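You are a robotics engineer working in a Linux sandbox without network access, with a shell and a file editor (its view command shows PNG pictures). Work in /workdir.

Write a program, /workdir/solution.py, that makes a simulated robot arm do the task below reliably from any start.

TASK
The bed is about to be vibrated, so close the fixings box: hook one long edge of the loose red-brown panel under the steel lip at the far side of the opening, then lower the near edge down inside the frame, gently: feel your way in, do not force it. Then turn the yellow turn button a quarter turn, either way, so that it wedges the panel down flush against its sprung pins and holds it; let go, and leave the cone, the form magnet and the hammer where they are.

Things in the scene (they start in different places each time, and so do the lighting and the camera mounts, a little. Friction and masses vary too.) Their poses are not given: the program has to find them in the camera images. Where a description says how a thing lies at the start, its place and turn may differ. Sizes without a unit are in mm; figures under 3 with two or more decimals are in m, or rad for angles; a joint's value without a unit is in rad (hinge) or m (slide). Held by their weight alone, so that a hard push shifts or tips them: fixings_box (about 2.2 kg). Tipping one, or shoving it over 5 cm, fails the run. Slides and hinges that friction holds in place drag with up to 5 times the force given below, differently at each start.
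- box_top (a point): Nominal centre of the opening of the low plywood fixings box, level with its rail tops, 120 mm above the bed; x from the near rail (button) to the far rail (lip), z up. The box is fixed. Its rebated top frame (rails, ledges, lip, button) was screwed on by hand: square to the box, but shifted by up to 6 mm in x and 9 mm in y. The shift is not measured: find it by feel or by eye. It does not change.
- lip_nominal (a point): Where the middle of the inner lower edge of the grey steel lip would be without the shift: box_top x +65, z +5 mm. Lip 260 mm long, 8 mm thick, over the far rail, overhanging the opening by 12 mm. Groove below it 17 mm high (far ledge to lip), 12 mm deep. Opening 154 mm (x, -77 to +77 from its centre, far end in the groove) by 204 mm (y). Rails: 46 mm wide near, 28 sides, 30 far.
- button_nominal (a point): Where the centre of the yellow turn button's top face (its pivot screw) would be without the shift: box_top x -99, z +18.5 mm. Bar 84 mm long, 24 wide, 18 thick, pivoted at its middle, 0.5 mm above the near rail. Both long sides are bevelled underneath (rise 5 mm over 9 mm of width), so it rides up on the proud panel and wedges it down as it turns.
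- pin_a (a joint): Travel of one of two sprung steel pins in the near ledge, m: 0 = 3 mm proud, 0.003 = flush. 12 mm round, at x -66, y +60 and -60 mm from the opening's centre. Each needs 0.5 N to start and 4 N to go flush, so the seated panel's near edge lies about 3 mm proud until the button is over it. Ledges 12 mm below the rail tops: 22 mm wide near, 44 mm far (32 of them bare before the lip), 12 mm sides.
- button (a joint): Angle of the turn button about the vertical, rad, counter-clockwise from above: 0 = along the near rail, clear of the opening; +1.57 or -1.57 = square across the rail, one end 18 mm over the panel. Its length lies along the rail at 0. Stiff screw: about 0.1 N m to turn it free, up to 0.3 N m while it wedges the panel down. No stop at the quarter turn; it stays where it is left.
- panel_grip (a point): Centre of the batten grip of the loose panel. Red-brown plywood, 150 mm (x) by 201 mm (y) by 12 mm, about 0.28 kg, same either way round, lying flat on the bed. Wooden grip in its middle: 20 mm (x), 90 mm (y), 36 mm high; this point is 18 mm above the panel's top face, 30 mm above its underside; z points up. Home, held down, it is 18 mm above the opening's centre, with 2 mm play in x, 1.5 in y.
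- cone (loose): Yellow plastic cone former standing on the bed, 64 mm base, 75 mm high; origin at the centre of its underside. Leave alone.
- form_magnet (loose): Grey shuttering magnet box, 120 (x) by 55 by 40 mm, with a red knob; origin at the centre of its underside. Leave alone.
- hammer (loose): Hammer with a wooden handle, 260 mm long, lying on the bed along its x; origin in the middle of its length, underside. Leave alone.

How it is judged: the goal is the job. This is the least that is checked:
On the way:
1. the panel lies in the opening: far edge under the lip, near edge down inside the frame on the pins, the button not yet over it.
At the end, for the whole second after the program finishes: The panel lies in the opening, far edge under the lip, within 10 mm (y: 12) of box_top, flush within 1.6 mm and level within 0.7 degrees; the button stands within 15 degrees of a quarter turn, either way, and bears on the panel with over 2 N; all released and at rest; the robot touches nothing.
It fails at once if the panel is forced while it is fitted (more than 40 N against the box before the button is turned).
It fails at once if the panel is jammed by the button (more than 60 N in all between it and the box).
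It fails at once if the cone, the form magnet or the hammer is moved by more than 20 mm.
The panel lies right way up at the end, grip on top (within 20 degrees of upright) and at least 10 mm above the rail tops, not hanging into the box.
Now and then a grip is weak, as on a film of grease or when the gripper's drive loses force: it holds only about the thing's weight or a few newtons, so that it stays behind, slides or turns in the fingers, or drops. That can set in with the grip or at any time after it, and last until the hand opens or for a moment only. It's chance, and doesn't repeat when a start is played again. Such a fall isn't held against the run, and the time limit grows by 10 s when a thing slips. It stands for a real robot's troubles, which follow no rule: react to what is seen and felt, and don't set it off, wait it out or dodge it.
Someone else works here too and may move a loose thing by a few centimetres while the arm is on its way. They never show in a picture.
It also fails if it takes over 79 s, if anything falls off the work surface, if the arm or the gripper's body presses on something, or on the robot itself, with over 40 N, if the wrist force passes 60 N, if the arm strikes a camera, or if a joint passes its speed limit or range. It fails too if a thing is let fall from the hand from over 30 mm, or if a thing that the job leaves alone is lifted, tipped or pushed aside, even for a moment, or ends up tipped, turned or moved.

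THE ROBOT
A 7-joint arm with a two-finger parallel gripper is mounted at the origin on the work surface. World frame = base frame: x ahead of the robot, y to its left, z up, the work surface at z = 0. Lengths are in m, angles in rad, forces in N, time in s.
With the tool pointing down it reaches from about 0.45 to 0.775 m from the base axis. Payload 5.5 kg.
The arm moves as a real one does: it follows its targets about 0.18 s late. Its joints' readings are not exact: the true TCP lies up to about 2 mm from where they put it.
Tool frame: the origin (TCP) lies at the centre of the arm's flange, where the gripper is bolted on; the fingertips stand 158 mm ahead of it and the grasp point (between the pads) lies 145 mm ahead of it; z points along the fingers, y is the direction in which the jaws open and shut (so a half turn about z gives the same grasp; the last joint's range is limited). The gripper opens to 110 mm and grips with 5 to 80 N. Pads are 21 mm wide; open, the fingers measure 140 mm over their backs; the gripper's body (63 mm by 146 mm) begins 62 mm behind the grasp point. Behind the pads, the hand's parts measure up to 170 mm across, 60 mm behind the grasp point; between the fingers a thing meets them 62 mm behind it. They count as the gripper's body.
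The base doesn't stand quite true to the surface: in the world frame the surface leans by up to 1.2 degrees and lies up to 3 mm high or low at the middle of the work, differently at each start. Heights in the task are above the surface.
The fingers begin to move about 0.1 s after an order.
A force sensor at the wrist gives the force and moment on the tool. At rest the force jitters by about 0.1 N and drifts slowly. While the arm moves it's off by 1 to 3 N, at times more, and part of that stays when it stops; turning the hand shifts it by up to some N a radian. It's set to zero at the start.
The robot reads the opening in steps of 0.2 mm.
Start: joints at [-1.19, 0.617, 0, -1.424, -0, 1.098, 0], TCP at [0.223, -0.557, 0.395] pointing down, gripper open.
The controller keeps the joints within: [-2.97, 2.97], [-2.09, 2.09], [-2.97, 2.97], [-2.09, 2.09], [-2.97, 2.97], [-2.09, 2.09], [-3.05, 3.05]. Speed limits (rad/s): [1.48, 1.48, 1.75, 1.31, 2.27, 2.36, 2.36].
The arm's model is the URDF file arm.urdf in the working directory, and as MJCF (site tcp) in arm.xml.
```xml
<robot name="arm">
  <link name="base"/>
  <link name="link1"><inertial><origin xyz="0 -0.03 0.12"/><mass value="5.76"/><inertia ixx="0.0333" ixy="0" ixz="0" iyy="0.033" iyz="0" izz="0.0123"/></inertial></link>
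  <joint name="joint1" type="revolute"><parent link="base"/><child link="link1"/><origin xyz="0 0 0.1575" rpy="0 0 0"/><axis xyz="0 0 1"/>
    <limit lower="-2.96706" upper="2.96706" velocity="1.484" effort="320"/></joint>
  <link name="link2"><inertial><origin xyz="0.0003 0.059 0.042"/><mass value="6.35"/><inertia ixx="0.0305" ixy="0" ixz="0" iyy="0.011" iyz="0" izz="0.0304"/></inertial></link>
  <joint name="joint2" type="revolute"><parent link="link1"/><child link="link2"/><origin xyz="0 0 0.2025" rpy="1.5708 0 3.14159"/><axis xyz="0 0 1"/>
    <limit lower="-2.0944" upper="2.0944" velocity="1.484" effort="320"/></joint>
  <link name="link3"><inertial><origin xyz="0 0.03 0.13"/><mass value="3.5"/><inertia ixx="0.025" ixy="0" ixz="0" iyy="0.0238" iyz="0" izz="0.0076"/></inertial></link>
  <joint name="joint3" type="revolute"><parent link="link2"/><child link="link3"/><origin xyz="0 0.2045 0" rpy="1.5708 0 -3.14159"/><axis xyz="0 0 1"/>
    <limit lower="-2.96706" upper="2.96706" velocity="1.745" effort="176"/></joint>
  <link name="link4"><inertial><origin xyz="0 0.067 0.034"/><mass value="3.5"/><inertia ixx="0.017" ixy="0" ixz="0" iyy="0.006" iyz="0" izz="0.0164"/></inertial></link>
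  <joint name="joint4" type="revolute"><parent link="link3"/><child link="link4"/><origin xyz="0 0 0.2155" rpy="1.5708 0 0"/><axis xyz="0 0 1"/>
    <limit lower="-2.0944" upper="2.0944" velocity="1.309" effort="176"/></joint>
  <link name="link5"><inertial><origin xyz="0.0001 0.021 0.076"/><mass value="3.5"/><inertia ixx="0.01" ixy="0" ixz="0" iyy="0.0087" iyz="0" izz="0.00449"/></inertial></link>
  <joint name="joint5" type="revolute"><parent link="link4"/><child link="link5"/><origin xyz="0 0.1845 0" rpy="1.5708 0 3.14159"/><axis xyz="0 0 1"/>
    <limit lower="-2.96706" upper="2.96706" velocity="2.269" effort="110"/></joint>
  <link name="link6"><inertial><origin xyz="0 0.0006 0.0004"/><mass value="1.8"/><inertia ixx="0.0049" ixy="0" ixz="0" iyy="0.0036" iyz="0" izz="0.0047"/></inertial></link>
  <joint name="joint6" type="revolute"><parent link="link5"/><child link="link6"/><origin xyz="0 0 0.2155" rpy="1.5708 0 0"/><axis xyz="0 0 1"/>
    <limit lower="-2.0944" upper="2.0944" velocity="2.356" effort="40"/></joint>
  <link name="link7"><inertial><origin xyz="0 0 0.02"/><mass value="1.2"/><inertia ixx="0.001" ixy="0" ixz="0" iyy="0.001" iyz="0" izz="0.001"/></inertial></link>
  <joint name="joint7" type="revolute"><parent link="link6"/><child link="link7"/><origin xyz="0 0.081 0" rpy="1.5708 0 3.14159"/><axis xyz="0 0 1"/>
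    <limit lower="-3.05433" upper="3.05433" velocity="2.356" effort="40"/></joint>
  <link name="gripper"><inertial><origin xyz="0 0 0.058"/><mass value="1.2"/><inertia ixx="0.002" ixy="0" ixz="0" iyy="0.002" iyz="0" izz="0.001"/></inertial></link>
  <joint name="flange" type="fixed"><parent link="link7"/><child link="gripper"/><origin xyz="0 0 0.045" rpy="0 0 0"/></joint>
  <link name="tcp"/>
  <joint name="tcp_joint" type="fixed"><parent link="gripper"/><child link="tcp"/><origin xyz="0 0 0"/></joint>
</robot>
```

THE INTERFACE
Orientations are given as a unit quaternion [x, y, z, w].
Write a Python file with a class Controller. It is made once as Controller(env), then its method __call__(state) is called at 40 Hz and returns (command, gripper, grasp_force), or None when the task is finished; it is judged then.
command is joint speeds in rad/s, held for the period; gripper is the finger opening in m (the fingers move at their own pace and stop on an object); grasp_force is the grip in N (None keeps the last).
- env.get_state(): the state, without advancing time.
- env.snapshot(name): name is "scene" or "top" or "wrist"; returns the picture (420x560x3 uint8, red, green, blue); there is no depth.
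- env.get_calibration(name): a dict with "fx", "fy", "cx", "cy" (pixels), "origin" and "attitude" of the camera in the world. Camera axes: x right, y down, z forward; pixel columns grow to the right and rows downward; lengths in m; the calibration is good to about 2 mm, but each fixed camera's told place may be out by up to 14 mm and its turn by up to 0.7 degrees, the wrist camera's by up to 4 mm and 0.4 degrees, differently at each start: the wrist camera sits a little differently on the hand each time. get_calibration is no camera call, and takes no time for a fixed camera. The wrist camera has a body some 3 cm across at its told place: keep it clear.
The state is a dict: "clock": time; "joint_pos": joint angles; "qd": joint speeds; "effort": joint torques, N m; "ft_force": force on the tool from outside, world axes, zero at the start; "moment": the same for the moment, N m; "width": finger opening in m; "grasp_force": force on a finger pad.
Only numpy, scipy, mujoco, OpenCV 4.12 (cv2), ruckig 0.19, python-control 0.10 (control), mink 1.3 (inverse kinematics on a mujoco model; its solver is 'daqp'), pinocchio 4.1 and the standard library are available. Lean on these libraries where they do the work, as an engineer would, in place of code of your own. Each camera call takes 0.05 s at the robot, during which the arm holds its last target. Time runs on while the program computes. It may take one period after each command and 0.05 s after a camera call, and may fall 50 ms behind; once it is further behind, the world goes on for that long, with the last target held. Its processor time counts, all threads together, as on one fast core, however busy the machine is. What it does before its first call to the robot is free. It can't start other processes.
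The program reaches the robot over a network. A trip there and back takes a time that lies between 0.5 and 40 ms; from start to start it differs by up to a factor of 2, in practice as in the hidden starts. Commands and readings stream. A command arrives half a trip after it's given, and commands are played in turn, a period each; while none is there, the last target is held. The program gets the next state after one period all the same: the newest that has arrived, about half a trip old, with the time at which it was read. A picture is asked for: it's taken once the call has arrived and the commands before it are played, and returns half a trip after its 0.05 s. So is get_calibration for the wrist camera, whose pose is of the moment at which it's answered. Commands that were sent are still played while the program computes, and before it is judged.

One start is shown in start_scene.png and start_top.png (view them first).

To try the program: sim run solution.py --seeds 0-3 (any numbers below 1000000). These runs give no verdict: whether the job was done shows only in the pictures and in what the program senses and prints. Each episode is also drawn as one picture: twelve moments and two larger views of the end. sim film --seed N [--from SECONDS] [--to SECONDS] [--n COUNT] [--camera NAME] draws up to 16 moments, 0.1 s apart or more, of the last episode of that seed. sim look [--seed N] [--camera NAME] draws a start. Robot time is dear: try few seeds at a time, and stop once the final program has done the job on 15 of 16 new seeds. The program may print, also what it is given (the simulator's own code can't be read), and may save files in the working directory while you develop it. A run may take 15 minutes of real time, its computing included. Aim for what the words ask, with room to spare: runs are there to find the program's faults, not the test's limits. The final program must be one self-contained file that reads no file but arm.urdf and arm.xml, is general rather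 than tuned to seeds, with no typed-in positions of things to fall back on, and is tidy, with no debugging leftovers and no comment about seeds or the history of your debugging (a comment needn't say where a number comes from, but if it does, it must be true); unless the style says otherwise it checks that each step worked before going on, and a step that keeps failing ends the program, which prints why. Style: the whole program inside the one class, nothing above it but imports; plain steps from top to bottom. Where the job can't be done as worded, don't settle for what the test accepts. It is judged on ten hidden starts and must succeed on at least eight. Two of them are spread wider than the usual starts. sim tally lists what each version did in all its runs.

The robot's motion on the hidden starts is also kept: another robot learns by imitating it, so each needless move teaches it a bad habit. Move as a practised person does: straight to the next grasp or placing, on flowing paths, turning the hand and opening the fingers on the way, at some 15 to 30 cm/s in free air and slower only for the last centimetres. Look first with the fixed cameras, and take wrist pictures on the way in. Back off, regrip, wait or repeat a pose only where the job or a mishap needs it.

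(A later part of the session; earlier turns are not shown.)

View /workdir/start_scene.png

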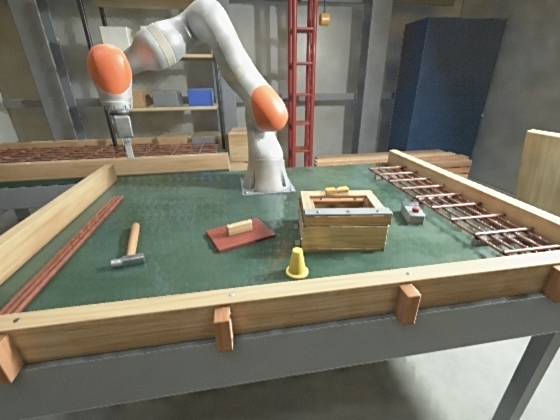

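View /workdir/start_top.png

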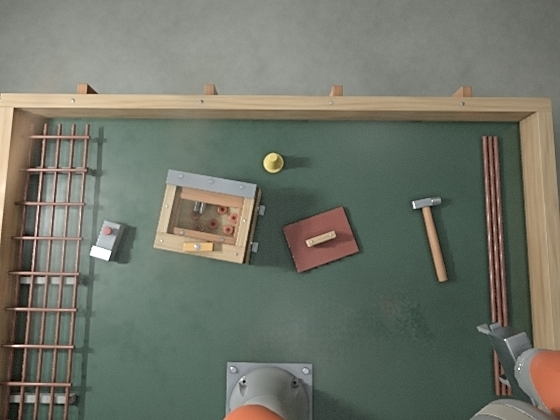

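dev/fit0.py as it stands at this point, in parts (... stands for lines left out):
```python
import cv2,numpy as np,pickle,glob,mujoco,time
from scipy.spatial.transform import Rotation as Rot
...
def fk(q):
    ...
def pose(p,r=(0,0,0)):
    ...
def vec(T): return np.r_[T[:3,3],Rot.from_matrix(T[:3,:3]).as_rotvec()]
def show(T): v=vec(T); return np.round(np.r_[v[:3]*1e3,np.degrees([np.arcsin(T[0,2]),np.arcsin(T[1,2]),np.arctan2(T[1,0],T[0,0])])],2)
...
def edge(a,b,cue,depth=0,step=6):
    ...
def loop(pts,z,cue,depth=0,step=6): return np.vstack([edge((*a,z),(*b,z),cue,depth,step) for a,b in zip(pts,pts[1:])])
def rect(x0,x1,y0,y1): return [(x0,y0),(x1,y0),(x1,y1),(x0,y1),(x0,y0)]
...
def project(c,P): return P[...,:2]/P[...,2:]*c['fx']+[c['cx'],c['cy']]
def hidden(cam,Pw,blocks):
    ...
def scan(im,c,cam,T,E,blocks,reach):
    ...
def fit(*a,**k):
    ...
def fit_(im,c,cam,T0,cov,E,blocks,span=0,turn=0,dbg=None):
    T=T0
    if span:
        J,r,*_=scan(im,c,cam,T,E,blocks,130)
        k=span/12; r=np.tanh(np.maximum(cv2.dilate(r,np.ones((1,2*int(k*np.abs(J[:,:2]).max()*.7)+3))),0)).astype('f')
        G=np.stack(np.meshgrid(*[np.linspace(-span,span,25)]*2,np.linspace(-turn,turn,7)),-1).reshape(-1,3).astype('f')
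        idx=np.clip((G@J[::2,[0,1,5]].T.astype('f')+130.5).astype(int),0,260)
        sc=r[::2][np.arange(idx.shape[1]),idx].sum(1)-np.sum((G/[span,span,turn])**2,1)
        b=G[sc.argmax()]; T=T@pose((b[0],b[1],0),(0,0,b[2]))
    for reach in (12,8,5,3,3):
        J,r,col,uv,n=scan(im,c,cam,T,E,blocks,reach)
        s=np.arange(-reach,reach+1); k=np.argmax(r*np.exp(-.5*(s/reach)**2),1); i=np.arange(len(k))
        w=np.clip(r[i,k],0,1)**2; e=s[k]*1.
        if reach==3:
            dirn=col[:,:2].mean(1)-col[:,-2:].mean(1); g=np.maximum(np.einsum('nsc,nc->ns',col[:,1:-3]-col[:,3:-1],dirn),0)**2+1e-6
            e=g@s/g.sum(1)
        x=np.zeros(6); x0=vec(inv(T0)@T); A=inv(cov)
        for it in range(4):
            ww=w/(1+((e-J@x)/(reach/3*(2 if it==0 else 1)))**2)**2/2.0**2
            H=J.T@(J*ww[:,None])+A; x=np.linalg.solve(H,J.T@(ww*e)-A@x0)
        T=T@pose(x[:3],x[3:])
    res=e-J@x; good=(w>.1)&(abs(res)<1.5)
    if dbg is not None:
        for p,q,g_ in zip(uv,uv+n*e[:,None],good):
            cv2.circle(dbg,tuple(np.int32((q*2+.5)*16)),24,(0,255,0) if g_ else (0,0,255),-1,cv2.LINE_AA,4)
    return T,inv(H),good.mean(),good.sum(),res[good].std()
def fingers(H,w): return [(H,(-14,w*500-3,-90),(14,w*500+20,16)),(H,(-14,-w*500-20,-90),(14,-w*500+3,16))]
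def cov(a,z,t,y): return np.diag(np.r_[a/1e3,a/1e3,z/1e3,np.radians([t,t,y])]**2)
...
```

```bash
cd /workdir; cat > solution.py <<'E'
import itertools
from collections import deque
from types import SimpleNamespace

import cv2
import mink
import mujoco
import numpy as np
import ruckig
from numpy.linalg import inv, norm
from scipy.interpolate import CubicHermiteSpline
from scipy.spatial.transform import Rotation


class Controller:
    """Closes the fixings box: picks up the panel, hooks it in, lowers it and turns the button.

    The steps are generators that yield once per control period. Poses are 4x4 matrices:
    the box at the centre of its opening, the panel and the button at the centres of their top
    faces, the hand at the grasp point. A hand goal is (x, y, z, yaw, lean about x, lean about y).
    """

    PERIOD = 0.025
    EXPOSURE = 0.05
    TRIES = 5
    JOINT_SPEEDS = 0.85 * np.array([1.48, 1.48, 1.75, 1.31, 2.27, 2.36, 2.36])
    GRASP_POINT = 0.145         # ahead of the flange
    TRAVEL_HEIGHT = 0.24        # of the grasp point: a carried panel clears the box
    CAMERA_OVERHANG = 0.104     # from the held panel's centre: the camera sees past its end
    BOX_HEIGHT = 0.120
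    PANEL_LENGTH, PANEL_THICKNESS, GRIP_WIDTH = 0.150, 0.012, 0.020
    LEDGE_Z, LIP_X, GROOVE_END_X = -0.012, 0.065, 0.077
    BUTTON_TOP, BUTTON_WIDTH = (-0.099, 0.0, 0.0185), 0.024
    PANEL_BLOCK = (-75, -100.5, -12), (75, 100.5, 0)    # mm
    LIP_BLOCK = (63, -130, 0), (107, 130, 13)           # mm

    class Mishap(Exception):
        """A step went wrong in a way that another try may mend."""

    class Hopeless(Exception):
        """The job cannot be finished."""

    def __init__(self, env):
        cv2.setNumThreads(1)
        model = mujoco.MjModel.from_xml_path("arm.xml")
        self.arm, self.twin = mink.Configuration(model), mink.Configuration(model)
        self.hand_task = mink.FrameTask("tcp", "site", position_cost=1.0, orientation_cost=0.3)
        self.elbow_task = mink.PostureTask(model, cost=[0, 0, 0.02, 0, 0, 0, 0])
        self.elbow_task.set_target(np.zeros(7))
        self.limits = [mink.ConfigurationLimit(model, gain=0.5, min_distance_from_limits=0.015)]
        self.build_models()

        self.env = env
        self.state = env.get_state()
        self.arm.update(self.state["joint_pos"])
        self.goal = self.as_goal(self.hand(), np.pi)
        self.strokes, self.time = [], 0.0
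        self.opening, self.grip = self.state["width"], 60.0
        self.forces, self.zero = deque(maxlen=6), np.zeros(6)
        self.carrying, self.spot = False, None
        self.steps = self.job()

    def __call__(self, state):
        self.state = state
        self.forces.append(np.r_[state["ft_force"], state["moment"]])
        try:
            next(self.steps)
        except StopIteration:
            return None
        except self.Hopeless as reason:
            print(f"Stopped: {reason}")
            return None
        return self.joint_speeds(), self.opening, self.grip

    # ------------------------------------------------------------------ the job

    def job(self):
        self.survey()
        for _ in range(self.TRIES):
            try:
                if not self.panel_is_seated():
                    yield from self.reach_for_panel()
                    yield from self.pick_up_panel()
                    yield from self.fit_panel()
                yield from self.go_to_button()
                break
            except self.Mishap as mishap:
                print(f"{self.state['clock']:.1f} s: {mishap}")
                yield from self.let_go_safely()
                yield from self.search_for_panel()
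        else:
            raise self.Hopeless("the panel could not be fitted")
        for _ in range(self.TRIES):
            yield from self.turn_button()
            if (yield from self.leave_button()):
                print("The box is closed.")
                return
        raise self.Hopeless("the button could not be turned")

    def survey(self):
        """Finds the panel and the box with the top camera and calibrates the wrist camera."""
        self.lenses = {name: self.env.get_calibration(name) for name in ("top", "wrist")}
        self.mount = inv(self.hand()) @ self.told_pose("wrist")
        self.calibrate_mount()
        for _ in range(self.TRIES):
            view = self.look("top")
            outline = self.panel_outline(view)
            middle = self.on_plane(view, np.array([[280.0, 210.0]]), self.BOX_HEIGHT)[0]
            box, _ = self.match_frame(view, self.pose(middle), 0.55, (-20, 0, 20))
            self.box, match = self.match_frame(view, box, 0.04, np.arange(-30, 31, 2))
            if outline is not None and match > 0.6:
                self.panel = self.flat_panel(view, outline, self.PANEL_THICKNESS)
                self.box_doubt = self.doubt(20, 8, 0.8, 1.5)
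                return
        raise self.Hopeless("the top camera does not show both the panel and the box")

    def reach_for_panel(self):
        """Brings the open fingers round the panel's grip, looking again twice on the way."""
        self.choose_hand_turn()
        self.opening = 0.06
        above = self.panel_grasp(0.0)
        above[2] = max(self.TRAVEL_HEIGHT - 0.02, above[2] + 0.10)
        self.move(above)
        yield from self.follow(within=0.07)
        self.track_panel()
        self.move(self.panel_grasp(0.05), speed=0.22)
        yield from self.follow(within=0.04)
        for _ in range(self.TRIES):
            if self.track_panel() < 0.008:
                break
            self.move(self.panel_grasp(0.05))
            yield from self.follow(within=0.008)
        else:
            raise self.Mishap("the panel does not lie still")
        self.tare()
        self.move(self.panel_grasp(0.0), speed=0.12)
        if (yield from self.follow(within=0.0015, limit=10)):
            raise self.Mishap("the fingers met something on the way to the grip")

    def pick_up_panel(self):
        """Grips the panel, measures how it sits in the hand and lifts it clear."""
        if self.panel[2, 3] < 0.04 and self.panel[2, 2] > 0.995:
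            self.spot = self.goal.copy()
            self.take_bed_plane()
        if not (yield from self.close_on(self.GRIP_WIDTH, 60)):
            raise self.Mishap("the fingers missed the grip")
        self.carrying = True
        self.held = inv(self.hand()) @ self.panel
        yield from self.lift_panel(first_look=True)

    def fit_panel(self):
        for _ in range(3):
            yield from self.carry_to_box()
            if (yield from self.hook_far_edge()) and (yield from self.lower_near_edge()):
                self.panel = self.hand() @ self.held
                yield from self.release(0.046)
                return
            print(f"{self.state['clock']:.1f} s: the panel caught on the frame")
            yield from self.lift_panel()
        raise self.Mishap("the panel keeps catching on the frame")

    def carry_to_box(self):
        """Brings the tilted panel over the opening, measuring the frame on the way in."""
        self.move(self.panel_goal(0.055, 0.075, 9))
        yield from self.follow(within=0.03)
        for peek in (0.0, 0.025, -0.025, 0.05, -0.05):
            if peek:
                self.move(self.panel_goal(0.055, 0.090, 9, y=peek))
                yield from self.follow(within=0.005)
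            if self.track_box():
                break
        else:
            raise self.Mishap("the frame cannot be made out")
        self.move(self.panel_goal(0.057, 0.026, 15), speed=0.15)
        yield from self.follow(within=0.012)
        self.track_box()

    def hook_far_edge(self):
        """Feels the far edge down onto the far ledge, then forward to the end of the groove."""
        self.move(self.panel_goal(0.059, self.LEDGE_Z + 0.016, 15), speed=0.08)
        yield from self.follow(within=0.014)
        self.tare()
        self.move(self.panel_goal(0.059, self.LEDGE_Z + 0.004, 15), speed=0.03)
        touched = yield from self.follow(lead=0.1, limit=4)
        if not touched:
            self.move(self.panel_goal(0.059, self.LEDGE_Z - 0.006, 15), speed=0.008)
            touched = yield from self.follow(limit=2)
        early = self.far_edge()[2] - self.LEDGE_Z
        if not touched or early > 0.005:
            if touched:
                self.shift_from_rail()
            return False
        self.box = self.box @ self.pose((0, 0, early))

        self.move(self.panel_goal(0.0735, self.LEDGE_Z + 0.0008, 12), speed=0.03)
        touched = yield from self.follow(lead=0.1, limit=4, along=self.box[:3, 0], give=True)
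        if not touched:
            self.move(self.panel_goal(0.082, self.LEDGE_Z + 0.0008, 12), speed=0.008)
            touched = yield from self.follow(limit=2.5, along=self.box[:3, 0], give=True)
        beyond = self.far_edge()[0] - self.GROOVE_END_X
        if not touched or beyond < -0.005:
            return False
        self.box = self.box @ self.pose((beyond, 0, 0))
        return True

    def lower_near_edge(self):
        """Swings the panel down about its far edge until it rests on the pins."""
        self.move(self.panel_goal(0.0752, self.LEDGE_Z + 0.0006, 11), speed=0.02)
        yield from self.follow(lead=0.15, give=True)
        self.move(self.panel_goal(0.0752, self.LEDGE_Z + 0.0003, 1.0), speed=0.015)
        touched = yield from self.follow(within=0.0004, limit=9, give=True)
        near_edge = self.far_edge()[2] - 2 * (self.far_edge()[2] + self.PANEL_THICKNESS
                                              - (inv(self.box) @ self.hand() @ self.held)[2, 3])
        return not touched or near_edge < -0.006

    def go_to_button(self):
        """Moves on to the button and checks on the way that the panel is seated."""
        self.button_angle = 0.0
        clear = self.goal.copy()
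        clear[2] = max(clear[2], self.box[2, 3] + 0.075)
        self.move(clear, speed=0.2)
        yield from self.follow(until=lambda: self.commanded()[2] > clear[2] - 0.03)
        self.opening = 0.046
        self.move(self.button_grasp(0.055))
        yield from self.follow(within=0.03)
        if not self.inspect_box():
            raise self.Mishap("the panel is not seated")

    def turn_button(self):
        """Grips the button and turns it square to the rail, giving way to side forces."""
        self.move(self.button_grasp(0.022), speed=0.15)
        yield from self.follow(lead=0.3)
        self.tare()
        self.move(self.button_grasp(0.0), speed=0.08)
        if (yield from self.follow(within=0.001, limit=10)):
            return
        if not (yield from self.close_on(self.BUTTON_WIDTH, 70)):
            return
        self.button_angle = self.side * np.pi / 2
        self.move(self.button_grasp(0.0), turn_speed=1.0)
        prised_open = lambda: self.state["width"] > self.BUTTON_WIDTH + 0.005
        yield from self.follow(until=prised_open, within=0.001, limit=25, give=True, slack=3.0)
        self.halt()

    def leave_button(self):
        """Lets go, draws back and tells whether the button stands square."""
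        yield from self.release(max(0.046, self.state["width"] + 0.015))
        self.move(self.goal + [0, 0, 0.055, 0, 0, 0], speed=0.15)
        yield from self.follow(within=0.004)
        if not self.inspect_box():
            raise self.Hopeless("the panel left its seat while the button was turned")
        miss = np.degrees(abs(self.button_angle - self.side * np.pi / 2))
        if miss > 7:
            print(f"{self.state['clock']:.1f} s: the button is {miss:.0f} degrees from square")
        return miss <= 7

    # ------------------------------------------------------------------ handling the panel

    def choose_hand_turn(self):
        """Chooses which way round to grip and to fit the panel, for the least wrist turning."""
        bearing = lambda pose: np.arctan2(pose[1, 3], pose[0, 3]) + np.pi
        options = []
        for half_turn, side in itertools.product((0, np.pi), (1, -1)):
            panel = self.panel @ self.pose(turn=(0, 0, half_turn))
            grip_yaw = self.as_goal(panel @ self.grasp_frame(), bearing(panel))[3]
            fit_yaw = self.yaw(self.box) + np.pi - side * np.pi / 2
            wrist = np.array([self.state["joint_pos"][6], bearing(panel) - grip_yaw,
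                              bearing(self.box) - fit_yaw])
            camera = (inv(self.box) @ panel @ self.grasp_frame() @ self.mount)[:3, 3]
            cramped = np.all(np.abs(camera) < (0.16, 0.17, 0.06))
            cost = np.abs(np.diff(wrist)).sum() + 5 * cramped + 20 * (np.abs(wrist).max() > 2.8)
            options.append((cost, panel, grip_yaw, side, fit_yaw))
        _, self.panel, self.grip_yaw, self.side, self.fit_yaw = min(options, key=lambda o: o[0])

    def grasp_frame(self):
        """The hand in the panel's frame."""
        offset = self.CAMERA_OVERHANG + self.mount[0, 3]
        return self.pose((0, -offset, 0.018)) @ self.upright(np.pi / 2)

    def panel_grasp(self, height):
        hand = self.panel @ self.pose((0, 0, height)) @ self.grasp_frame()
        return self.as_goal(hand, self.grip_yaw)

    def panel_goal(self, x, z, tilt, y=0.0):
        """Hand goal with the top of the panel's far edge at x and its bottom at z, in the box."""
        tilt = np.radians(tilt)
        edge = self.pose((x - self.PANEL_THICKNESS * np.sin(tilt), y, z), (0, tilt, 0))
        centre = self.pose((-self.PANEL_LENGTH / 2, 0, self.PANEL_THICKNESS),
                           (0, 0, 0 if self.side > 0 else np.pi))
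        return self.as_goal(self.box @ edge @ centre @ inv(self.held), self.fit_yaw)

    def far_edge(self):
        """The x and z of panel_goal, where the held panel is now."""
        panel = inv(self.box) @ self.hand() @ self.held
        top = panel @ [self.side * self.PANEL_LENGTH / 2, 0, 0, 1]
        return top[:3] - [0, 0, self.PANEL_THICKNESS * panel[2, 2]]

    def button_grasp(self, height):
        button = self.box @ self.pose(self.BUTTON_TOP) @ self.pose((0, 0, 0.001 + height))
        turn = self.side * np.pi / 2 + self.button_angle
        return self.as_goal(button @ self.upright(turn), self.fit_yaw + self.button_angle)

    def shift_from_rail(self):
        """After landing on a side rail: moves the box's estimate away from the side that hit."""
        load = self.forces[-1] - self.zero
        flange = self.hand() @ [0, 0, -self.GRASP_POINT, 1]
        moment = load[3:] + np.cross(flange[:3] - self.box[:3, 3], load[:3])
        self.box = self.box @ self.pose((0, -0.0012 * np.sign(moment @ self.box[:3, 0]), 0))
        self.box_doubt = self.doubt(2, 2, 0.3, 0.3)
        self.box_doubt[1, 1] = 0.0

    def lift_panel(self, first_look=False):
        """Lifts the panel straight up, first drawing it out if it is under the lip."""
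        self.tare()
        panel = inv(self.box) @ self.hand() @ self.held
        corners = self.corners(panel, self.PANEL_BLOCK)
        if np.any(np.all((corners > (0.061, -0.12, -0.02)) & (corners < (0.085, 0.12, 0.003)), 1)):
            hinge = self.box @ self.pose((0.072, 0, self.LEDGE_Z))
            swing = max(0.0, np.radians(14) - np.arcsin(panel[0, 2]))
            hand = inv(hinge) @ self.hand()
            for back in (0.001, 0.020):
                hand_out = hinge @ self.pose((-back, 0, 0.0005), (0, swing, 0)) @ hand
                self.move(self.as_goal(hand_out, self.goal[3]), speed=0.03)
                if (yield from self.follow(lead=0.05, limit=15, give=True)):
                    raise self.Mishap("the panel is stuck under the lip")
        start = self.goal[2]
        lowest = self.corners(self.hand() @ self.held, self.PANEL_BLOCK)[:, 2].min()
        rise = max(self.TRAVEL_HEIGHT - start, self.box[2, 3] + 0.06 - lowest)
        self.move(self.goal + [0, 0, rise, 0, 0, 0], speed=0.24)
        risen = lambda height: lambda: self.commanded()[2] > start + min(height, 0.9 * rise)
        if (yield from self.follow(until=risen(0.03), limit=20)):
            raise self.Mishap("the panel is stuck")
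        if first_look:
            self.track_held_panel(self.look("wrist"), shift=0.010)
        yield from self.follow(until=risen(0.09))

    def close_on(self, width, force):
        """Closes the fingers and tells whether they hold something of this width."""
        self.opening, self.grip = 0.0, force
        for _ in range(40):
            yield
            if self.state["grasp_force"] > 0.6 * force:
                break
        yield
        return abs(self.state["width"] - width) < 0.003

    def release(self, opening):
        self.carrying, self.opening = False, opening
        for _ in range(30):
            yield
            if self.state["width"] > opening - 0.008:
                break

    def let_go_safely(self):
        """Sets down a panel that is still in the hand, then opens the fingers."""
        self.halt()
        was_carrying, self.carrying = self.carrying, False
        empty = lambda: self.state["width"] < 0.012
        if was_carrying and not empty():
            x, y, z = (inv(self.box) @ self.hand())[:3, 3]
            over_box = abs(x) < 0.2 and abs(y) < 0.22 and z > 0
            if self.spot is not None and (z > 0.07 if over_box else self.goal[2] > 0.12):
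                height = max(self.goal[2], self.TRAVEL_HEIGHT + 0.02)
                self.move(np.r_[self.goal[:2], height, self.goal[3:]])
                yield from self.follow(until=empty, lead=0.35)
                if not empty():
                    self.move(np.r_[self.spot[:2], height, self.spot[3:]])
                    yield from self.follow(until=empty, lead=0.3)
                if not empty():
                    self.move(self.spot + [0, 0, 0.08, 0, 0, 0])
                    yield from self.follow(until=empty, lead=0.2)
            # With a light grip a panel that hangs askew swings level as it lands.
            for self.grip, speed, limit in ((self.grip, 0.05, 5), (10, 0.03, 12)):
                if not empty():
                    self.tare()
                    floor = min(self.goal[2], self.spot[2] if self.spot is not None else 0.03)
                    self.move(np.r_[self.goal[:2], floor, self.goal[3:]], speed=speed)
                    yield from self.follow(until=empty, limit=limit)
            self.halt()
        if was_carrying:
            self.panel = self.hand() @ self.held
        yield from self.release(0.06)

    def search_for_panel(self):
        """Rises and looks for the panel wherever, and at whatever slant, it has come to lie."""
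        self.move(self.goal + np.r_[-0.05 * self.hand()[:3, 2], 0, 0, 0])
        yield from self.follow(lead=0.35)
        self.opening = 0.11
        target = self.panel[:2, 3]
        for height in (0.33, 0.38, 0.38, 0.33):
            ahead = 0.03 * np.array([np.cos(self.goal[3]), np.sin(self.goal[3])])
            place = target + ahead
            place *= np.clip(norm(place), 0.45, 0.72) / norm(place)
            self.move(np.r_[place, height, self.goal[3], 0, 0])
            yield from self.follow(within=0.004)
            view = self.look("wrist")
            outline = self.panel_outline(view)
            if outline is None:
                continue
            if self.locate_panel(view, outline):
                break
            target = self.flat_panel(view, outline, self.BOX_HEIGHT / 2)[:2, 3]
        else:
            raise self.Hopeless("the panel is lost")
        if self.panel[2, 2] < np.cos(np.radians(58)):
            raise self.Hopeless("the panel stands too steeply to be gripped")
        batten = self.colours(view, self.panel, np.array([[0, y, 0.036] for y in (-0.015, 0, 0.015)]))
        if np.median(self.redness(batten)) > 0.15:
            raise self.Hopeless("the panel lies grip down")

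    def panel_is_seated(self):
        panel = inv(self.box) @ self.panel
        return (np.all(np.abs(panel[:3, 3] - (0, 0, 0.001)) < (0.005, 0.005, 0.0035))
                and abs(panel[0, 1]) < np.radians(2) and panel[2, 2] > np.cos(np.radians(3.2)))

    # ------------------------------------------------------------------ measuring

    def calibrate_mount(self):
        """Corrects the wrist camera's told pose by where it sees the finger pads."""
        for _ in range(self.TRIES):
            view = self.look("wrist")
            view.pose, view.free[:] = self.mount, 1
            half = 500 * self.state["width"]
            darker = (-3, 0, 0)
            pads = np.vstack([edges for y in (half, -half) for edges in (
                self.edge((-9.5, y, 13), (9.5, y, 13), (0, 0, 1), darker, spacing=1.2),
                self.edge((10.5, y, 12), (10.5, y, -12), (1, 0, 0), darker, spacing=1.2),
                self.edge((-10.5, y + 0.3 * np.sign(y), 13), (-10.5, y + 2.2 * np.sign(y), 13),
                          (0, 0, 1), darker, spacing=0.3))])
            pads[:, :3] -= self.mount[:3, 3]
            told = self.pose(self.mount[:3, 3])
            start = self.slide_edges(view, pads, told, 0.006, 0)
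            fit = self.fit_edges(view, pads, start, self.doubt(3, 3, 0.2, 0.2))
            if fit.good:
                self.mount = told @ inv(fit.pose) @ self.mount
                return
        raise self.Hopeless("the wrist camera does not show the finger pads")

    def track_panel(self):
        """Measures the lying panel afresh and returns how far that moved the grasp."""
        view = self.look("wrist")
        edges = self.panel_edges
        if self.panel[2, 3] > 0.08:
            self.cover(view, self.box, self.LIP_BLOCK, unless_above=self.panel)
        start = self.slide_edges(view, edges, self.panel, 0.06, 12)
        fit = self.fit_edges(view, edges, start, self.doubt(20, 8, 1.5, 5))
        if not fit.good or fit.spread > 0.003:
            raise self.Mishap("the panel is not where it was")
        before = self.panel_grasp(0.0)
        self.panel = fit.pose
        return self.distance(self.panel_grasp(0.0) - before)

    def take_bed_plane(self):
        """Gives the box the lean and the height of the bed, as measured on the lying panel."""
        if self.box_doubt[0, 0] > 0.01 ** 2:
            x, y, _ = (inv(self.panel) @ self.box)[:3, 3]
            self.box = self.panel @ self.pose((x, y, self.BOX_HEIGHT - self.PANEL_THICKNESS),
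                                              (0, 0, self.yaw(self.box) - self.yaw(self.panel)))
            self.box_doubt = self.doubt(20, 3, 0.25, 1.5)

    def track_held_panel(self, view, shift):
        """Measures the panel in the hand; a shift beyond this much means that it is slipping."""
        expected = view.hand @ self.held
        start = self.slide_edges(view, self.panel_edges, expected, 0.012, 2)
        fit = self.fit_edges(view, self.panel_edges, start, self.doubt(5, 5, 2, 2))
        moved = norm(self.corners(fit.pose, self.PANEL_BLOCK)
                     - self.corners(expected, self.PANEL_BLOCK), axis=1).max()
        if not fit.good or fit.spread > 0.003 or moved > shift:
            raise self.Mishap("the panel has slipped in the fingers")
        if moved > shift / 3 or shift > 0.008:
            self.held = inv(view.hand) @ fit.pose

    def track_box(self):
        """Measures the frame past the held panel and tells whether it is now known well."""
        view = self.look("wrist")
        self.track_held_panel(view, shift=0.007)
        self.cover(view, view.hand @ self.held, self.PANEL_BLOCK)
        start = self.box
        if self.box_doubt[:2, :2].trace() > 0.004 ** 2:
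            start, _ = self.match_frame(view, start, 0.045, (0,))
            start = self.slide_edges(view, self.frame_edges, start, 0.005, 2.5)
        doubt = self.box_doubt + self.doubt(0.5, 0.5, 0.05, 0.1)
        fit = self.fit_edges(view, self.frame_edges, start, doubt, prior=self.box)
        if fit.good:
            self.box, self.box_doubt = fit.pose, fit.doubt
        return fit.good and fit.spread < 0.0015

    def inspect_box(self):
        """Measures the button, and tells whether the panel is seated."""
        view = self.look("wrist")
        pivot = self.box @ self.pose(self.BUTTON_TOP)
        angles = self.side * np.radians(np.arange(-44, 136, 2))
        bar = np.array([(x, y, 0) for x in (-0.009, 0, 0.009) for y in np.linspace(-0.04, 0.04, 17)])
        points = np.concatenate([Rotation.from_euler("z", a).apply(bar) for a in angles])
        yellow = -self.redness(self.colours(view, pivot, points)).reshape(len(angles), -1)
        seen = self.is_free(view, self.project(view, pivot, points)).reshape(yellow.shape)
        angle = angles[np.argmax((yellow * seen).sum(1) / (seen.sum(1) + 1))]
        start = pivot @ self.pose(turn=(0, 0, angle))
        fit = self.fit_edges(view, self.button_edges, start, self.doubt(2, 0.5, 0.1, 5))
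        if fit.good:
            button = inv(start) @ fit.pose
            angle += self.yaw(button)
            self.box[:2, 3] += fit.pose[:2, 3] - pivot[:2, 3]
        self.button_angle = angle

        self.cover(view, fit.pose, ((-13, -43, -18), (13, 43, 0)))
        self.cover(view, self.box, self.LIP_BLOCK)
        home = self.box @ self.pose((0, 0, 0.001))
        start = self.slide_edges(view, self.sunk_panel_edges, home, 0.008, 1)
        fit = self.fit_edges(view, self.sunk_panel_edges, start, self.doubt(4, 2, 1, 1))
        if fit.good:
            self.panel = fit.pose
        return fit.good and self.panel_is_seated()

    def locate_panel(self, view, outline):
        """Fits the panel at any height and slant to its outline; tells whether that worked."""
        hull = cv2.convexHull(outline.astype(np.float32))
        starts = [self.flat_panel(view, outline, z) for z in (0.012, 0.125, 0.14)]
        quad = cv2.approxPolyN(hull, 4).reshape(4, 2).astype(float)
        face = np.array([(-75, -100.5, 0), (-75, 100.5, 0), (75, 100.5, 0), (75, -100.5, 0)]) / 1000
        for corners in (np.roll(quad[::way], first, 0) for way in (1, -1) for first in (0, 1)):
            _, turns, places, _ = cv2.solvePnPGeneric(face, corners, view.lens, None,
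                                                      flags=cv2.SOLVEPNP_IPPE)
            poses = [view.pose @ self.pose(p.ravel(), t.ravel()) for p, t in zip(places, turns)]
            starts += [pose for pose in poses if pose[2, 2] > 0.2]
        fits = [self.fit_edges(view, self.panel_edges, start, self.doubt(20, 20, 10, 10))
                for start in starts]
        self.cover(view, self.box, self.LIP_BLOCK)
        for tilt in (1, 6, 12):
            hooked = (self.box @ self.pose((0.074, 0, self.LEDGE_Z), (0, np.radians(tilt), 0))
                      @ self.pose((-self.PANEL_LENGTH / 2, 0, self.PANEL_THICKNESS)))
            start = self.slide_edges(view, self.sunk_panel_edges, hooked, 0.015, 3)
            fits.append(self.fit_edges(view, self.sunk_panel_edges, start, self.doubt(5, 3, 3, 2)))
        fits = [fit for fit in fits if fit.good and fit.spread < 0.004]
        if fits:
            self.panel = max(fits, key=lambda fit: fit.score).pose
        return bool(fits)

    # ------------------------------------------------------------------ pictures

    def build_models(self):
        """Edge samples of the parts, in mm, and the colour plan of the frame.

        An edge's cue weighs log green, log red/green and log green/blue so that the sum
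        falls from the part to its surroundings.
        """
        def chain(points, z, cue, depth=0.0, spacing=6.0):
            return np.vstack([
                self.edge((*a, z), (*b, z), (b[1] - a[1], a[0] - b[0], 0), cue, depth, spacing)
                for a, b in zip(points, points[1:])])

        def ring(x0, x1, y):
            return [(x0, -y), (x1, -y), (x1, y), (x0, y), (x0, -y)]

        self.panel_edges = chain(ring(-75, 75, 100.5), 0, (0, 4, -4), depth=12)
        self.sunk_panel_edges = chain(ring(-75, 75, 100.5), 0, (0, 4, -4))
        self.button_edges = chain(ring(-12, 12, 42), 0, (0, 0, 5), depth=14, spacing=3)
        self.frame_edges = np.vstack([
            chain(ring(65, 107, 130), 13, (1.5, 0, -6)),
            chain([(60, 130), (-123, 130), (-123, -130), (60, -130)], 0, (2, 2, 0)),
            chain([(60, -102), (-77, -102), (-77, 102), (60, 102)], 0, (2, -5, 0)),
            chain(ring(-55, 33, 90)[::-1], -12, (1, 3, 0), depth=np.nan)])

        # How well each of four colours (rail, ledge, steel, bed) suits each 3 mm cell.
        x, y = np.meshgrid(np.arange(-165, 166, 3), np.abs(np.arange(-165, 166, 3)))
        self.frame_plan = np.zeros(x.shape + (4,), np.float32)
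        self.frame_plan[(x > -140) & (x < 124) & (y < 147)] = (-0.7, -1, -0.5, 0)
        self.frame_plan[(x > -123) & (x < 107) & (y < 130)] = (1, 0, -1, -1)
        self.frame_plan[(x > -77) & (x < 107) & (y < 102)] = (0, 1, -1, -1)
        self.frame_plan[(x > -55) & (x < 33) & (y < 90)] = (0.5, 0.5, 0, -0.5)
        self.frame_plan[(x > 65) & (x < 107) & (y < 130)] = (-1, -1, 1, -0.5)

    @staticmethod
    def edge(a, b, outward, cue, depth=0.0, spacing=6.0):
        """Rows of point, outward direction, tangent, cue and the depth of the side face."""
        a, b = np.array(a, float), np.array(b, float)
        count = max(3, int(norm(b - a) / spacing))
        points = a + np.outer((np.arange(count) + 0.7) / (count + 0.4), b - a)
        shared = np.r_[outward / norm(outward), (b - a) / norm(b - a), cue, depth / 1000]
        return np.c_[points / 1000, np.tile(shared, (count, 1))]

    def told_pose(self, name):
        lens = self.lenses[name]
        return self.pose(lens["origin"], Rotation.from_quat(lens["attitude"]).as_rotvec())

    def look(self, name):
        """Takes a picture; the view's free mask leaves out what the fingers hide."""
        before = self.env.get_state()
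        image = self.env.snapshot(name)
        after = self.state = self.env.get_state()
        c = self.lenses[name]
        view = SimpleNamespace(
            image=image, free=np.ones(image.shape[:2], np.uint8), pose=self.told_pose(name),
            lens=np.array([[c["fx"], 0, c["cx"]], [0, c["fy"], c["cy"]], [0, 0, 1]]))
        if name == "wrist":
            joints = CubicHermiteSpline(*([s[key] for s in (before, after)]
                                          for key in ("clock", "joint_pos", "qd")))
            view.hand = self.hand(joints(after["clock"] - self.EXPOSURE))
            view.pose = view.hand @ self.mount
            for side in (500 * after["width"], -500 * after["width"]):
                back = side + 19 * np.sign(side)
                self.cover(view, view.hand, ((-12, side, -70), (12, back, 14)))
        return view

    @staticmethod
    def project(view, pose, points):
        camera = inv(view.pose) @ pose
        rays = (points @ camera[:3, :3].T + camera[:3, 3]) @ view.lens.T
        return rays[..., :2] / np.maximum(rays[..., 2:], 0.01)

    @staticmethod
    def on_plane(view, pixels, z):
        rays = np.c_[pixels, np.ones(len(pixels))] @ (view.pose[:3, :3] @ inv(view.lens)).T
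        return view.pose[:3, 3] + rays * (z - view.pose[2, 3]) / rays[:, 2:]

    def cover(self, view, pose, block, unless_above=None):
        """Marks the part of the picture that a block hides."""
        if unless_above is not None and (inv(pose) @ unless_above)[2, 3] > 0.022:
            return
        pixels = self.project(view, np.eye(4), self.corners(pose, block))
        outline = cv2.convexHull(np.round(pixels).astype(np.int32))
        cv2.fillConvexPoly(view.free, outline, 0)
        cv2.polylines(view.free, [outline], True, 0, 7)

    @staticmethod
    def sample(image, pixels, mode=cv2.INTER_LINEAR):
        grid = pixels.astype(np.float32).reshape(len(pixels), -1, 2)
        return cv2.remap(image, grid, None, mode).reshape(pixels.shape[:-1] + image.shape[2:])

    def is_free(self, view, pixels):
        return self.sample(view.free, pixels, cv2.INTER_NEAREST) > 0

    def colours(self, view, pose, points):
        return self.sample(view.image, self.project(view, pose, points))

    @staticmethod
    def redness(colours):
        """High on the panel, near zero on wood and steel, low on the bed and on the button."""
        logs = np.log(colours.astype(np.float32) + 8)
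        return logs[..., 0] - 2 * logs[..., 1] + logs[..., 2]

    def panel_outline(self, view):
        """The outline of the largest broad red-brown patch, or None."""
        red = (cv2.blur(self.redness(view.image), (3, 3)) > 0.2).astype(np.uint8)
        red = cv2.morphologyEx(red, cv2.MORPH_OPEN, np.ones((5, 5), np.uint8))
        patches = cv2.findContours(red, cv2.RETR_EXTERNAL, cv2.CHAIN_APPROX_NONE)[0]
        for patch in sorted(patches, key=cv2.contourArea, reverse=True)[:6]:
            outline = patch[:, 0].astype(float)
            ground = self.on_plane(view, outline, 0.0)[:, :2].astype(np.float32)
            sides = cv2.minAreaRect(ground)[1]
            if min(sides) > 0.075 and max(sides) < 0.40 and norm(ground.mean(0)) > 0.25:
                return outline
        return None

    def flat_panel(self, view, outline, z):
        ground = self.on_plane(view, outline, z)[:, :2].astype(np.float32)
        centre, (width, length), angle = cv2.minAreaRect(ground)
        return self.pose((*centre, z), (0, 0, np.radians(angle + 90 * (width > length))))

    def match_frame(self, view, guess, span, turns):
        """Slides the frame's colour plan round a guess; returns the best pose and its match."""
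        cell = 0.003
        steps = int(span / cell)
        axis = cell * np.arange(-55 - steps, 56 + steps)
        grid = np.dstack([*np.meshgrid(axis, axis), np.full((len(axis),) * 2, 0.003)])
        offsets = np.meshgrid(*[axis[55:-55]] * 2)
        results = []
        for turn in np.radians(turns):
            pose = guess @ self.pose(turn=(0, 0, turn))
            pixels = self.project(view, pose, grid)
            colours = self.sample(view.image, pixels)
            red = self.redness(colours)
            warm = colours[..., 0] > 1.15 * colours[..., 2]
            kinds = np.dstack([warm & (red < -0.03), warm & (red >= -0.03),
                               ~warm & (red > -0.17), ~warm & (red <= -0.17)])
            kinds &= self.is_free(view, pixels)[..., None]
            score = cv2.matchTemplate(kinds.astype(np.float32), self.frame_plan, cv2.TM_CCORR)
            score -= 10 * (offsets[0] ** 2 + offsets[1] ** 2) / span ** 2
            best = np.unravel_index(score.argmax(), score.shape)
            results.append((pose @ self.pose((offsets[0][best], offsets[1][best], 0)),
                            score[best] / self.frame_plan.max(2).sum()))
        return max(results, key=lambda result: result[1])

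    def scan_edges(self, view, edges, pose, reach):
        """Samples the picture across each visible edge point, reach pixels to either side.

        Returns the pixel shift per unit of pose change, the fall of the cue at each shift and
        the colours; None if too little is in view.
        """
        camera = inv(view.pose) @ pose
        points = edges[:, :3].copy()
        side_shows = np.sum(edges[:, 3:6] * (inv(camera)[:3, 3] - points), 1) > 0
        points[side_shows, 2] -= edges[side_shows, 12]
        pixels = np.nan_to_num(self.project(view, pose, points), nan=-1)
        seen = self.is_free(view, pixels)
        if seen.sum() < 15:
            return None
        edges, points, pixels = edges[seen], points[seen], pixels[seen]
        outward, along = (self.project(view, pose, points + 1e-4 * edges[:, k:k + 3]) - pixels
                          for k in (3, 6))
        normal = along[:, ::-1] * (1, -1) / norm(along, axis=1)[:, None]
        normal *= np.sign(np.sum(normal * outward, 1))[:, None]
        rays = points @ camera[:3, :3].T + camera[:3, 3]
        slope = np.c_[normal, -np.sum(normal * rays[:, :2], 1) / rays[:, 2]]
        slope = slope * view.lens[0, 0] / rays[:, 2:] @ camera[:3, :3]

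        lines = pixels[:, None] + np.arange(-reach - 2, reach + 3)[:, None] * normal[:, None]
        colours = self.sample(view.image, lines).astype(np.float32)
        red, green, blue = np.log(colours + 8).transpose(2, 0, 1)
        cue = green * edges[:, 9:10] + (red - green) * edges[:, 10:11] + (green - blue) * edges[:, 11:12]
        fall = (cue[:, :-4] + cue[:, 1:-3] - cue[:, 3:-1] - cue[:, 4:]) / 2
        free = self.is_free(view, lines)
        fall *= free[:, :-4] & free[:, 4:]
        return np.c_[slope, np.cross(points, slope)], fall, colours

    def slide_edges(self, view, edges, pose, span, turn):
        """Searches shifts up to span and turns up to so many degrees for the best edge match."""
        reach = 150
        scan = self.scan_edges(view, edges[::2], pose, reach)
        if scan is None:
            return pose
        slope, fall = scan[0][:, [0, 1, 5]].astype(np.float32), scan[1].astype(np.float32)
        blur = 2 * int(0.06 * span * np.abs(slope[:, :2]).max()) + 3
        fall = np.tanh(np.maximum(cv2.dilate(fall, np.ones((1, blur))), 0))
        shifts = np.linspace(-1, 1, 25)
        grid = np.array(np.meshgrid(shifts, shifts, shifts[::4]), np.float32).reshape(3, -1).T
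        scale = np.array([span, span, np.radians(turn)], np.float32)
        index = (np.einsum("gk,nk->gn", grid * scale, slope) + reach + 0.5).astype(int)
        score = fall[np.arange(len(fall)), index.clip(0, 2 * reach)].sum(1) - np.sum(grid ** 2, 1)
        x, y, yaw = grid[score.argmax()] * scale
        return pose @ self.pose((x, y, 0), (0, 0, yaw))

    def fit_edges(self, view, edges, pose, doubt, prior=None):
        """Robust least-squares fit of all six pose figures to the edges in the picture."""
        prior, firmness = pose if prior is None else prior, inv(doubt)
        for reach in (12, 8, 5, 3, 3):
            scan = self.scan_edges(view, edges, pose, reach)
            if scan is None:
                return SimpleNamespace(pose=pose, good=False, spread=np.inf)
            slope, fall, colours = scan
            shifts = np.arange(-reach, reach + 1.0)
            best = np.argmax(fall * np.exp(-0.5 * (shifts / reach) ** 2), 1)
            strength, miss = fall[np.arange(len(best)), best].clip(0, 1) ** 2, shifts[best]
            if reach == 3:
                contrast = colours[:, :2].mean(1) - colours[:, -2:].mean(1)
                step = np.einsum("nsc,nc->ns", colours[:, 1:-3] - colours[:, 3:-1], contrast)
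                step = np.maximum(step, 0) ** 2 + 1e-6
                miss = step @ shifts / step.sum(1)
            offset = inv(prior) @ pose
            pull = firmness @ np.r_[offset[:3, 3], Rotation.from_matrix(offset[:3, :3]).as_rotvec()]
            change = np.zeros(6)
            for width in reach / 3 * np.array([2, 1, 1, 1]):
                weight = strength / (1 + ((miss - slope @ change) / width) ** 2) ** 2 / 4
                information = slope.T @ (slope * weight[:, None]) + firmness
                change = np.linalg.solve(information, slope.T @ (weight * miss) - pull)
            pose = pose @ self.pose(change[:3], change[3:])
        agree = (strength > 0.1) & (np.abs(miss - slope @ change) < 1.5)
        doubt = inv(information)
        return SimpleNamespace(pose=pose, doubt=doubt, spread=np.sqrt(doubt[:2, :2].trace()),
                               good=agree.mean() > 0.65 and agree.sum() > 20, score=weight.sum())

    @staticmethod
    def doubt(place, height, lean, turn):
        """Covariance of a pose from standard deviations in mm and degrees."""
        return np.diag(np.r_[np.array([place, place, height]) / 1000,
                             np.radians([lean, lean, turn])] ** 2)

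    # ------------------------------------------------------------------ motion

    def move(self, goal, speed=0.28, turn_speed=1.2):
        """Adds a smooth stroke to the goal; it blends with those that are still under way."""
        step = goal - self.goal
        length, turn = max(norm(step[:3]), 1e-5), max(norm(step[3:]), 1e-5)
        request, profile = ruckig.InputParameter(1), ruckig.Trajectory(1)
        request.current_position, request.target_position = [0.0], [1.0]
        request.max_velocity = [min(speed / length, turn_speed / turn)]
        request.max_acceleration = [min(0.7 / length, 3.0 / turn)]
        request.max_jerk = [min(3.0 / length, 15.0 / turn)]
        ruckig.Ruckig(1).calculate(request, profile)
        # A long stroke bows outward where its chord would pass too near the base.
        middle = self.goal[:2] + step[:2] / 2
        bow = middle * max(0.0, 0.46 / norm(middle) - 1) * (length > 0.3)
        self.strokes.append((self.time, profile, step, np.r_[bow, 0, 0, 0, 0]))
        self.goal = goal.copy()

    def commanded(self):
        point = self.goal.copy()
        for start, profile, step, bow in self.strokes:
            done = profile.at_time(min(self.time - start, profile.duration))[0][0]
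            point += (1 - done) * (4 * done * bow - step)
        return point

    def time_left(self):
        return max((start + profile.duration - self.time for start, profile, *_ in self.strokes),
                   default=0.0)

    def halt(self):
        """Stops where the hand is now, or as soon after as it smoothly can."""
        here = self.as_goal(self.hand(), self.commanded()[3])
        self.goal, self.strokes = self.commanded(), []
        if self.distance(here - self.goal) < 0.02:
            self.goal = here

    def follow(self, within=None, lead=0.0, until=None, limit=None, along=None, give=False,
               slack=1.5):
        """Runs on until the hand is within a distance of its goal, or the strokes have only
        lead seconds left, or until() holds. Stops and returns True on a force over limit,
        counted against the direction along if that is given. With give, the hand and the box's
        estimate yield to force beyond slack.
        """
        for tick in itertools.count():
            if self.carrying and self.state["width"] < 0.012:
                raise self.Mishap("the panel has slipped out of the fingers")
            force = (self.forces[-1] - self.zero)[:3]
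            if limit and tick and (norm(force) if along is None else -force @ along) > limit:
                self.halt()
                return True
            if norm(self.state["ft_force"]) > 35:
                self.halt()
                raise self.Hopeless("the hand ran into something")
            if give:
                if along is not None:
                    force = force - along * (force @ along)
                shift = 0.0004 * self.PERIOD * (force - force.clip(-slack, slack))
                self.goal[:3] += shift
                self.box[:3, 3] += shift
            if until and until():
                return False
            if within is None:
                if self.time_left() <= lead:
                    return False
            elif self.distance(self.as_goal(self.hand(), self.goal[3]) - self.goal) < within:
                if self.time_left() < 0.6:
                    return False
            if tick == 0 or self.time_left() > 0:
                deadline = self.time + 0.8
            elif self.time > deadline:
                return False
            yield

    def tare(self):
        self.zero = np.mean(self.forces, axis=0)

    def joint_speeds(self):
        self.time += self.PERIOD
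        self.strokes = [s for s in self.strokes if self.time < s[0] + s[1].duration]
        point = self.commanded()
        flange = (self.pose(point[:3], (*point[4:], 0)) @ self.upright(point[3])
                  @ self.pose((0, 0, -self.GRASP_POINT)))
        self.hand_task.set_target(mink.SE3.from_matrix(flange))
        speeds = mink.solve_ik(self.arm, [self.hand_task, self.elbow_task], self.PERIOD, "daqp",
                               damping=1e-5, limits=self.limits)
        speeds /= max(1.0, np.max(np.abs(speeds) / self.JOINT_SPEEDS))
        self.arm.integrate_inplace(speeds, self.PERIOD)
        return speeds

    # ------------------------------------------------------------------ geometry

    def hand(self, joints=None):
        self.twin.update(self.state["joint_pos"] if joints is None else joints)
        flange = self.twin.get_transform_frame_to_world("tcp", "site").as_matrix()
        return flange @ self.pose((0, 0, self.GRASP_POINT))

    def as_goal(self, hand, near_yaw):
        axis = np.cross((0, 0, -1), hand[:3, 2])
        lean = axis / np.sinc(np.arccos(min(1.0, -hand[2, 2])) / np.pi)
        yaw = self.yaw(self.pose(turn=-lean) @ hand)
        yaw += 2 * np.pi * np.round((near_yaw - yaw) / (2 * np.pi))
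        return np.r_[hand[:3, 3], yaw, lean[:2]]

    @staticmethod
    def distance(step):
        """The size of a step between goals; a turn counts with a lever of 0.1 m."""
        return norm(step * (1, 1, 1, 0.1, 0.1, 0.1))

    @staticmethod
    def pose(place=(0, 0, 0), turn=(0, 0, 0)):
        matrix = np.eye(4)
        matrix[:3, :3], matrix[:3, 3] = cv2.Rodrigues(np.array(turn, float))[0], place
        return matrix

    def upright(self, yaw):
        """A hand that points straight down."""
        return self.pose(turn=(0, 0, yaw)) @ np.diag([1.0, -1.0, -1.0, 1.0])

    @staticmethod
    def yaw(pose):
        return np.arctan2(pose[1, 0], pose[0, 0])

    @staticmethod
    def corners(pose, block):
        points = np.array(list(itertools.product(*zip(*block)))) / 1000
        return points @ pose[:3, :3].T + pose[:3, 3]
E
cat > dev/tail.py <<'E'

import pickle, time, inspect
Base=Controller
def show(T): return np.round(np.r_[T[:3,3]*1e3,np.degrees([np.arcsin(T[0,2]),np.arcsin(T[1,2]),np.arctan2(T[1,0],T[0,0])])],2).tolist()
class Controller(Base):
    VERBOSE=VERB
    def __init__(s,env):
        s.views=[]; s.log=[]; s.ev=[]; s.phase=''; s.t0={}
        super().__init__(env)
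    def say(s,*a):
        m='%.2f '%s.state['clock']+' '.join(map(str,a)); s.ev.append(m)
        if s.VERBOSE: print(m)
    def look(s,name):
        v=super().look(name); v.fits=[]; v.t=s.state['clock']; v.by=inspect.stack(0)[1].function if 0 else s.phase; s.views.append(v)
        v.ctx={k:np.copy(getattr(s,k)) for k in ('box','panel','held','box_doubt','mount','side') if hasattr(s,k)}; v.free0=v.free.copy()
        return v
    def fit_edges(s,view,edges,pose,doubt,prior=None):
        f=super().fit_edges(view,edges,pose,doubt,prior)
        n=[k for k in ('panel_edges','sunk_panel_edges','button_edges','frame_edges') if getattr(s,k) is edges] or ['pads']
        view.fits.append((n[0],edges,f))
        s.say('  fit',n[0],show(f.pose),f.good,'spread %.2f'%(f.spread*1e3),'score %.1f'%getattr(f,'score',0), 'held %s'%show(np.diag([1,-1,-1,1])@inv(view.hand)@f.pose) if s.carrying and n[0]=='panel_edges' else '', 'inbox %s'%show(inv(s.box)@f.pose) if n[0] in('sunk_panel_edges','button_edges') else '')
        return f
    def halt(s):
        if s.carrying: s.say('  halt far',np.round(s.far_edge()*1e3,2),'F',np.round((s.forces[-1]-s.zero),2))
        super().halt()
    def __call__(s,st):
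        try: out=super().__call__(st)
        except Exception:
            s.dump(); raise
        if out is None: s.dump(); return out
        fe=s.far_edge() if s.carrying and hasattr(s,'held') else np.full(3,np.nan)
        s.log.append((st,s.zero.copy(),s.commanded(),s.hand(st['joint_pos']),fe,s.phase))
        return s.inject(out)
    def inject(s,out): return out
    def dump(s):
        name='data/r_%d.pkl'%(abs(s.lenses['top']['origin'][0])*1e7%1e5)
        pickle.dump(dict(views=s.views,log=s.log,ev=s.ev),open(name,'wb'))
        print(name,'box',show(s.box),'panel in box',show(inv(s.box)@s.panel),'button %.1f'%np.degrees(getattr(s,'button_angle',0)))
def wrap(n):
    f=getattr(Base,n)
    def g(s,*a,**k):
        s.phase=n; s.t0[n]=s.state['clock']; s.say(n); return (yield from f(s,*a,**k))
    setattr(Controller,n,g)
for n in 'reach_for_panel pick_up_panel carry_to_box hook_far_edge lower_near_edge go_to_button turn_button leave_button let_go_safely search_for_panel lift_panel'.split(): wrap(n)
E
cat > dev/mk.sh <<'E'
#!/bin/bash
# usage: mk.sh verbose [extra]
cd /workdir; (cat solution.py; echo "VERB=$1"; cat dev/tail.py $2) > dev/dbg.py
E
cat > dev/plot.py <<'E'
import sys,pickle,numpy as np,cv2
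sys.path.insert(0,'.')
from solution import Controller as C
import matplotlib; matplotlib.use('Agg'); import matplotlib.pyplot as plt
D=pickle.load(open(sys.argv[1],'rb')); L=D['log']; t=np.array([l[0]['clock'] for l in L])
f,a=plt.subplots(5,1,figsize=(18,14),sharex=True)
a[0].plot(t,[l[0]['ft_force'] for l in L]); a[1].plot(t,[l[0]['moment'] for l in L])
p=np.array([l[3][:3,3] for l in L]); a[2].plot(t[2:],np.linalg.norm(p[2:]-p[:-2],axis=1)/(t[2:]-t[:-2]+1e-9)); a[2].plot(t,p[:,2]); a[2].plot(t,[abs(l[0]['qd'][6])/10 for l in L])
a[3].plot(t,np.array([l[4] for l in L])*1e3-[65,0,0]); a[3].set_ylim(-20,20); a[4].plot(t,[l[0]['width']*1e3 for l in L]); a[4].plot(t,[l[0]['grasp_force'] for l in L])
for i in range(1,len(L)):
    if L[i][5]!=L[i-1][5]:
        for x in a: x.axvline(t[i],c='k',lw=.5)
        a[4].text(t[i],80,L[i][5],rotation=30)
for x in a: x.grid()
if len(sys.argv)>2: a[0].set_xlim(float(sys.argv[2]),float(sys.argv[3]))
plt.tight_layout(); plt.savefig('m2.png',dpi=85)
ims=[]
for v in D['views']:
    im=v.image[...,::-1].copy(); im[v.free==0]=(im[v.free==0]*.75).astype('u1')
    for n,E,f in v.fits:
        for q in C.project(v,f.pose,E[:,:3]): cv2.circle(im,tuple(np.int32(np.clip(q,-999,999)*16)),14,(0,255,0) if f.good else (255,0,255),-1,cv2.LINE_AA,4)
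    cv2.putText(im,'%.1f %s'%(v.t,v.by),(5,410),0,.7,(255,255,255),2); ims.append(im)
ims=ims[-16:]
while len(ims)%4: ims.append(0*ims[0])
cv2.imwrite('m.png',np.vstack([np.hstack(ims[i:i+4]) for i in range(0,len(ims),4)]))
E
chmod +x dev/mk.sh; dev/mk.sh 1; sim run dev/dbg.py --seeds 1
```

```text
seed 1: ran (22.46 s, 0.29 s of it while the program computed)
  peaks (forces smoothed over 0.04 s; joint_speed as a share of its limit): {'wrist_N': 8.83, 'joint_speed': 0.42}
  printed:
    0.09   fit pads [-82.02, 10.4, -124.37, 0.01, 0.05, -0.08] True spread 0.76 score 18.5  
    0.17 reach_for_panel
    3.62   fit panel_edges [517.77, 145.91, 12.05, 0.73, 0.65, 159.69] True spread 0.50 score 26.2  
    4.65   fit panel_edges [518.09, 143.76, 10.92, 0.83, 0.7, 159.39] True spread 0.43 score 18.7  
    5.60 pick_up_panel
    5.90 lift_panel
    6.41   fit panel_edges [518.16, 144.67, 23.73, 0.94, 0.62, 159.23] True spread 1.33 score 16.7 held [16.79, -0.09, -16.11, 0.06, 0.1, -90.16] 
    6.66 carry_to_box
    8.69   fit panel_edges [538.47, -251.85, 221.77, 9.27, 2.35, -169.81] True spread 1.33 score 11.8 held [17.2, -0.32, -16.77, 0.19, 0.14, -90.21] 
    8.69   fit frame_edges [566.09, -293.5, 123.67, 0.83, 0.71, 12.94] True spread 2.13 score 5.2  
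    9.32   fit panel_edges [542.51, -272.13, 233.42, 9.75, 2.56, -167.3] True spread 1.33 score 12.5 held [16.95, -0.2, -16.81, 0.21, 0.2, -90.11] 
    9.32   fit frame_edges [565.76, -292.66, 124.05, 0.83, 0.68, 12.99] True spread 1.48 score 11.8  
    10.19   fit panel_edges [550.16, -292.28, 188.53, 14.77, 3.56, -167.12] True spread 1.33 score 12.3 held [16.99, -0.18, -16.78, 0.33, 0.2, -90.14] 
    10.19   fit frame_edges [566.95, -292.22, 121.63, 0.82, 0.68, 12.98] True spread 0.57 score 6.0  
    10.19 hook_far_edge
    12.02   halt far [ 5.895e+01  3.000e-02 -1.273e+01] F [-0.79  0.05  3.68  0.02  0.14  0.  ]
    13.37   halt far [ 7.770e+01  4.000e-02 -1.139e+01] F [-3.54 -1.19  0.69 -0.28  0.89  0.2 ]
    13.37 lower_near_edge
    15.09 go_to_button
    16.42   fit button_edges [470.78, -314.74, 141.74, 0.82, 0.68, 0.77] True spread 0.62 score 3.5  inbox [-99.5, -0.55, 18.5, 0.0, 0.0, -12.21]
    16.42   fit sunk_panel_edges [564.36, -290.48, 123.28, 0.85, 0.94, 13.08] True spread 0.41 score 9.7  inbox [-2.07, 2.76, 1.68, 0.08, 0.25, 0.1]
    16.42 turn_button
    19.94 leave_button
    21.10   fit button_edges [471.23, -313.45, 141.95, 0.82, 0.68, -75.83] False spread 0.57 score 5.0  inbox [-97.83, 0.37, 18.4, -0.0, -0.0, -88.82]
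    21.10   fit sunk_panel_edges [569.73, -289.88, 123.76, 0.94, 0.68, 13.12] True spread 0.95 score 9.3  inbox [3.74, 1.35, 1.91, 0.12, -0.02, 0.14]
    The box is closed.
    data/r_70015.pkl box [566.36, -292.06, 121.92, 0.82, 0.68, 12.98] panel in box [3.74, 1.35, 1.91, 0.12, -0.02, 0.14] button -88.0
seed 1 drawn, picture: /workdir/pics/film_6_1.png
1 run
```

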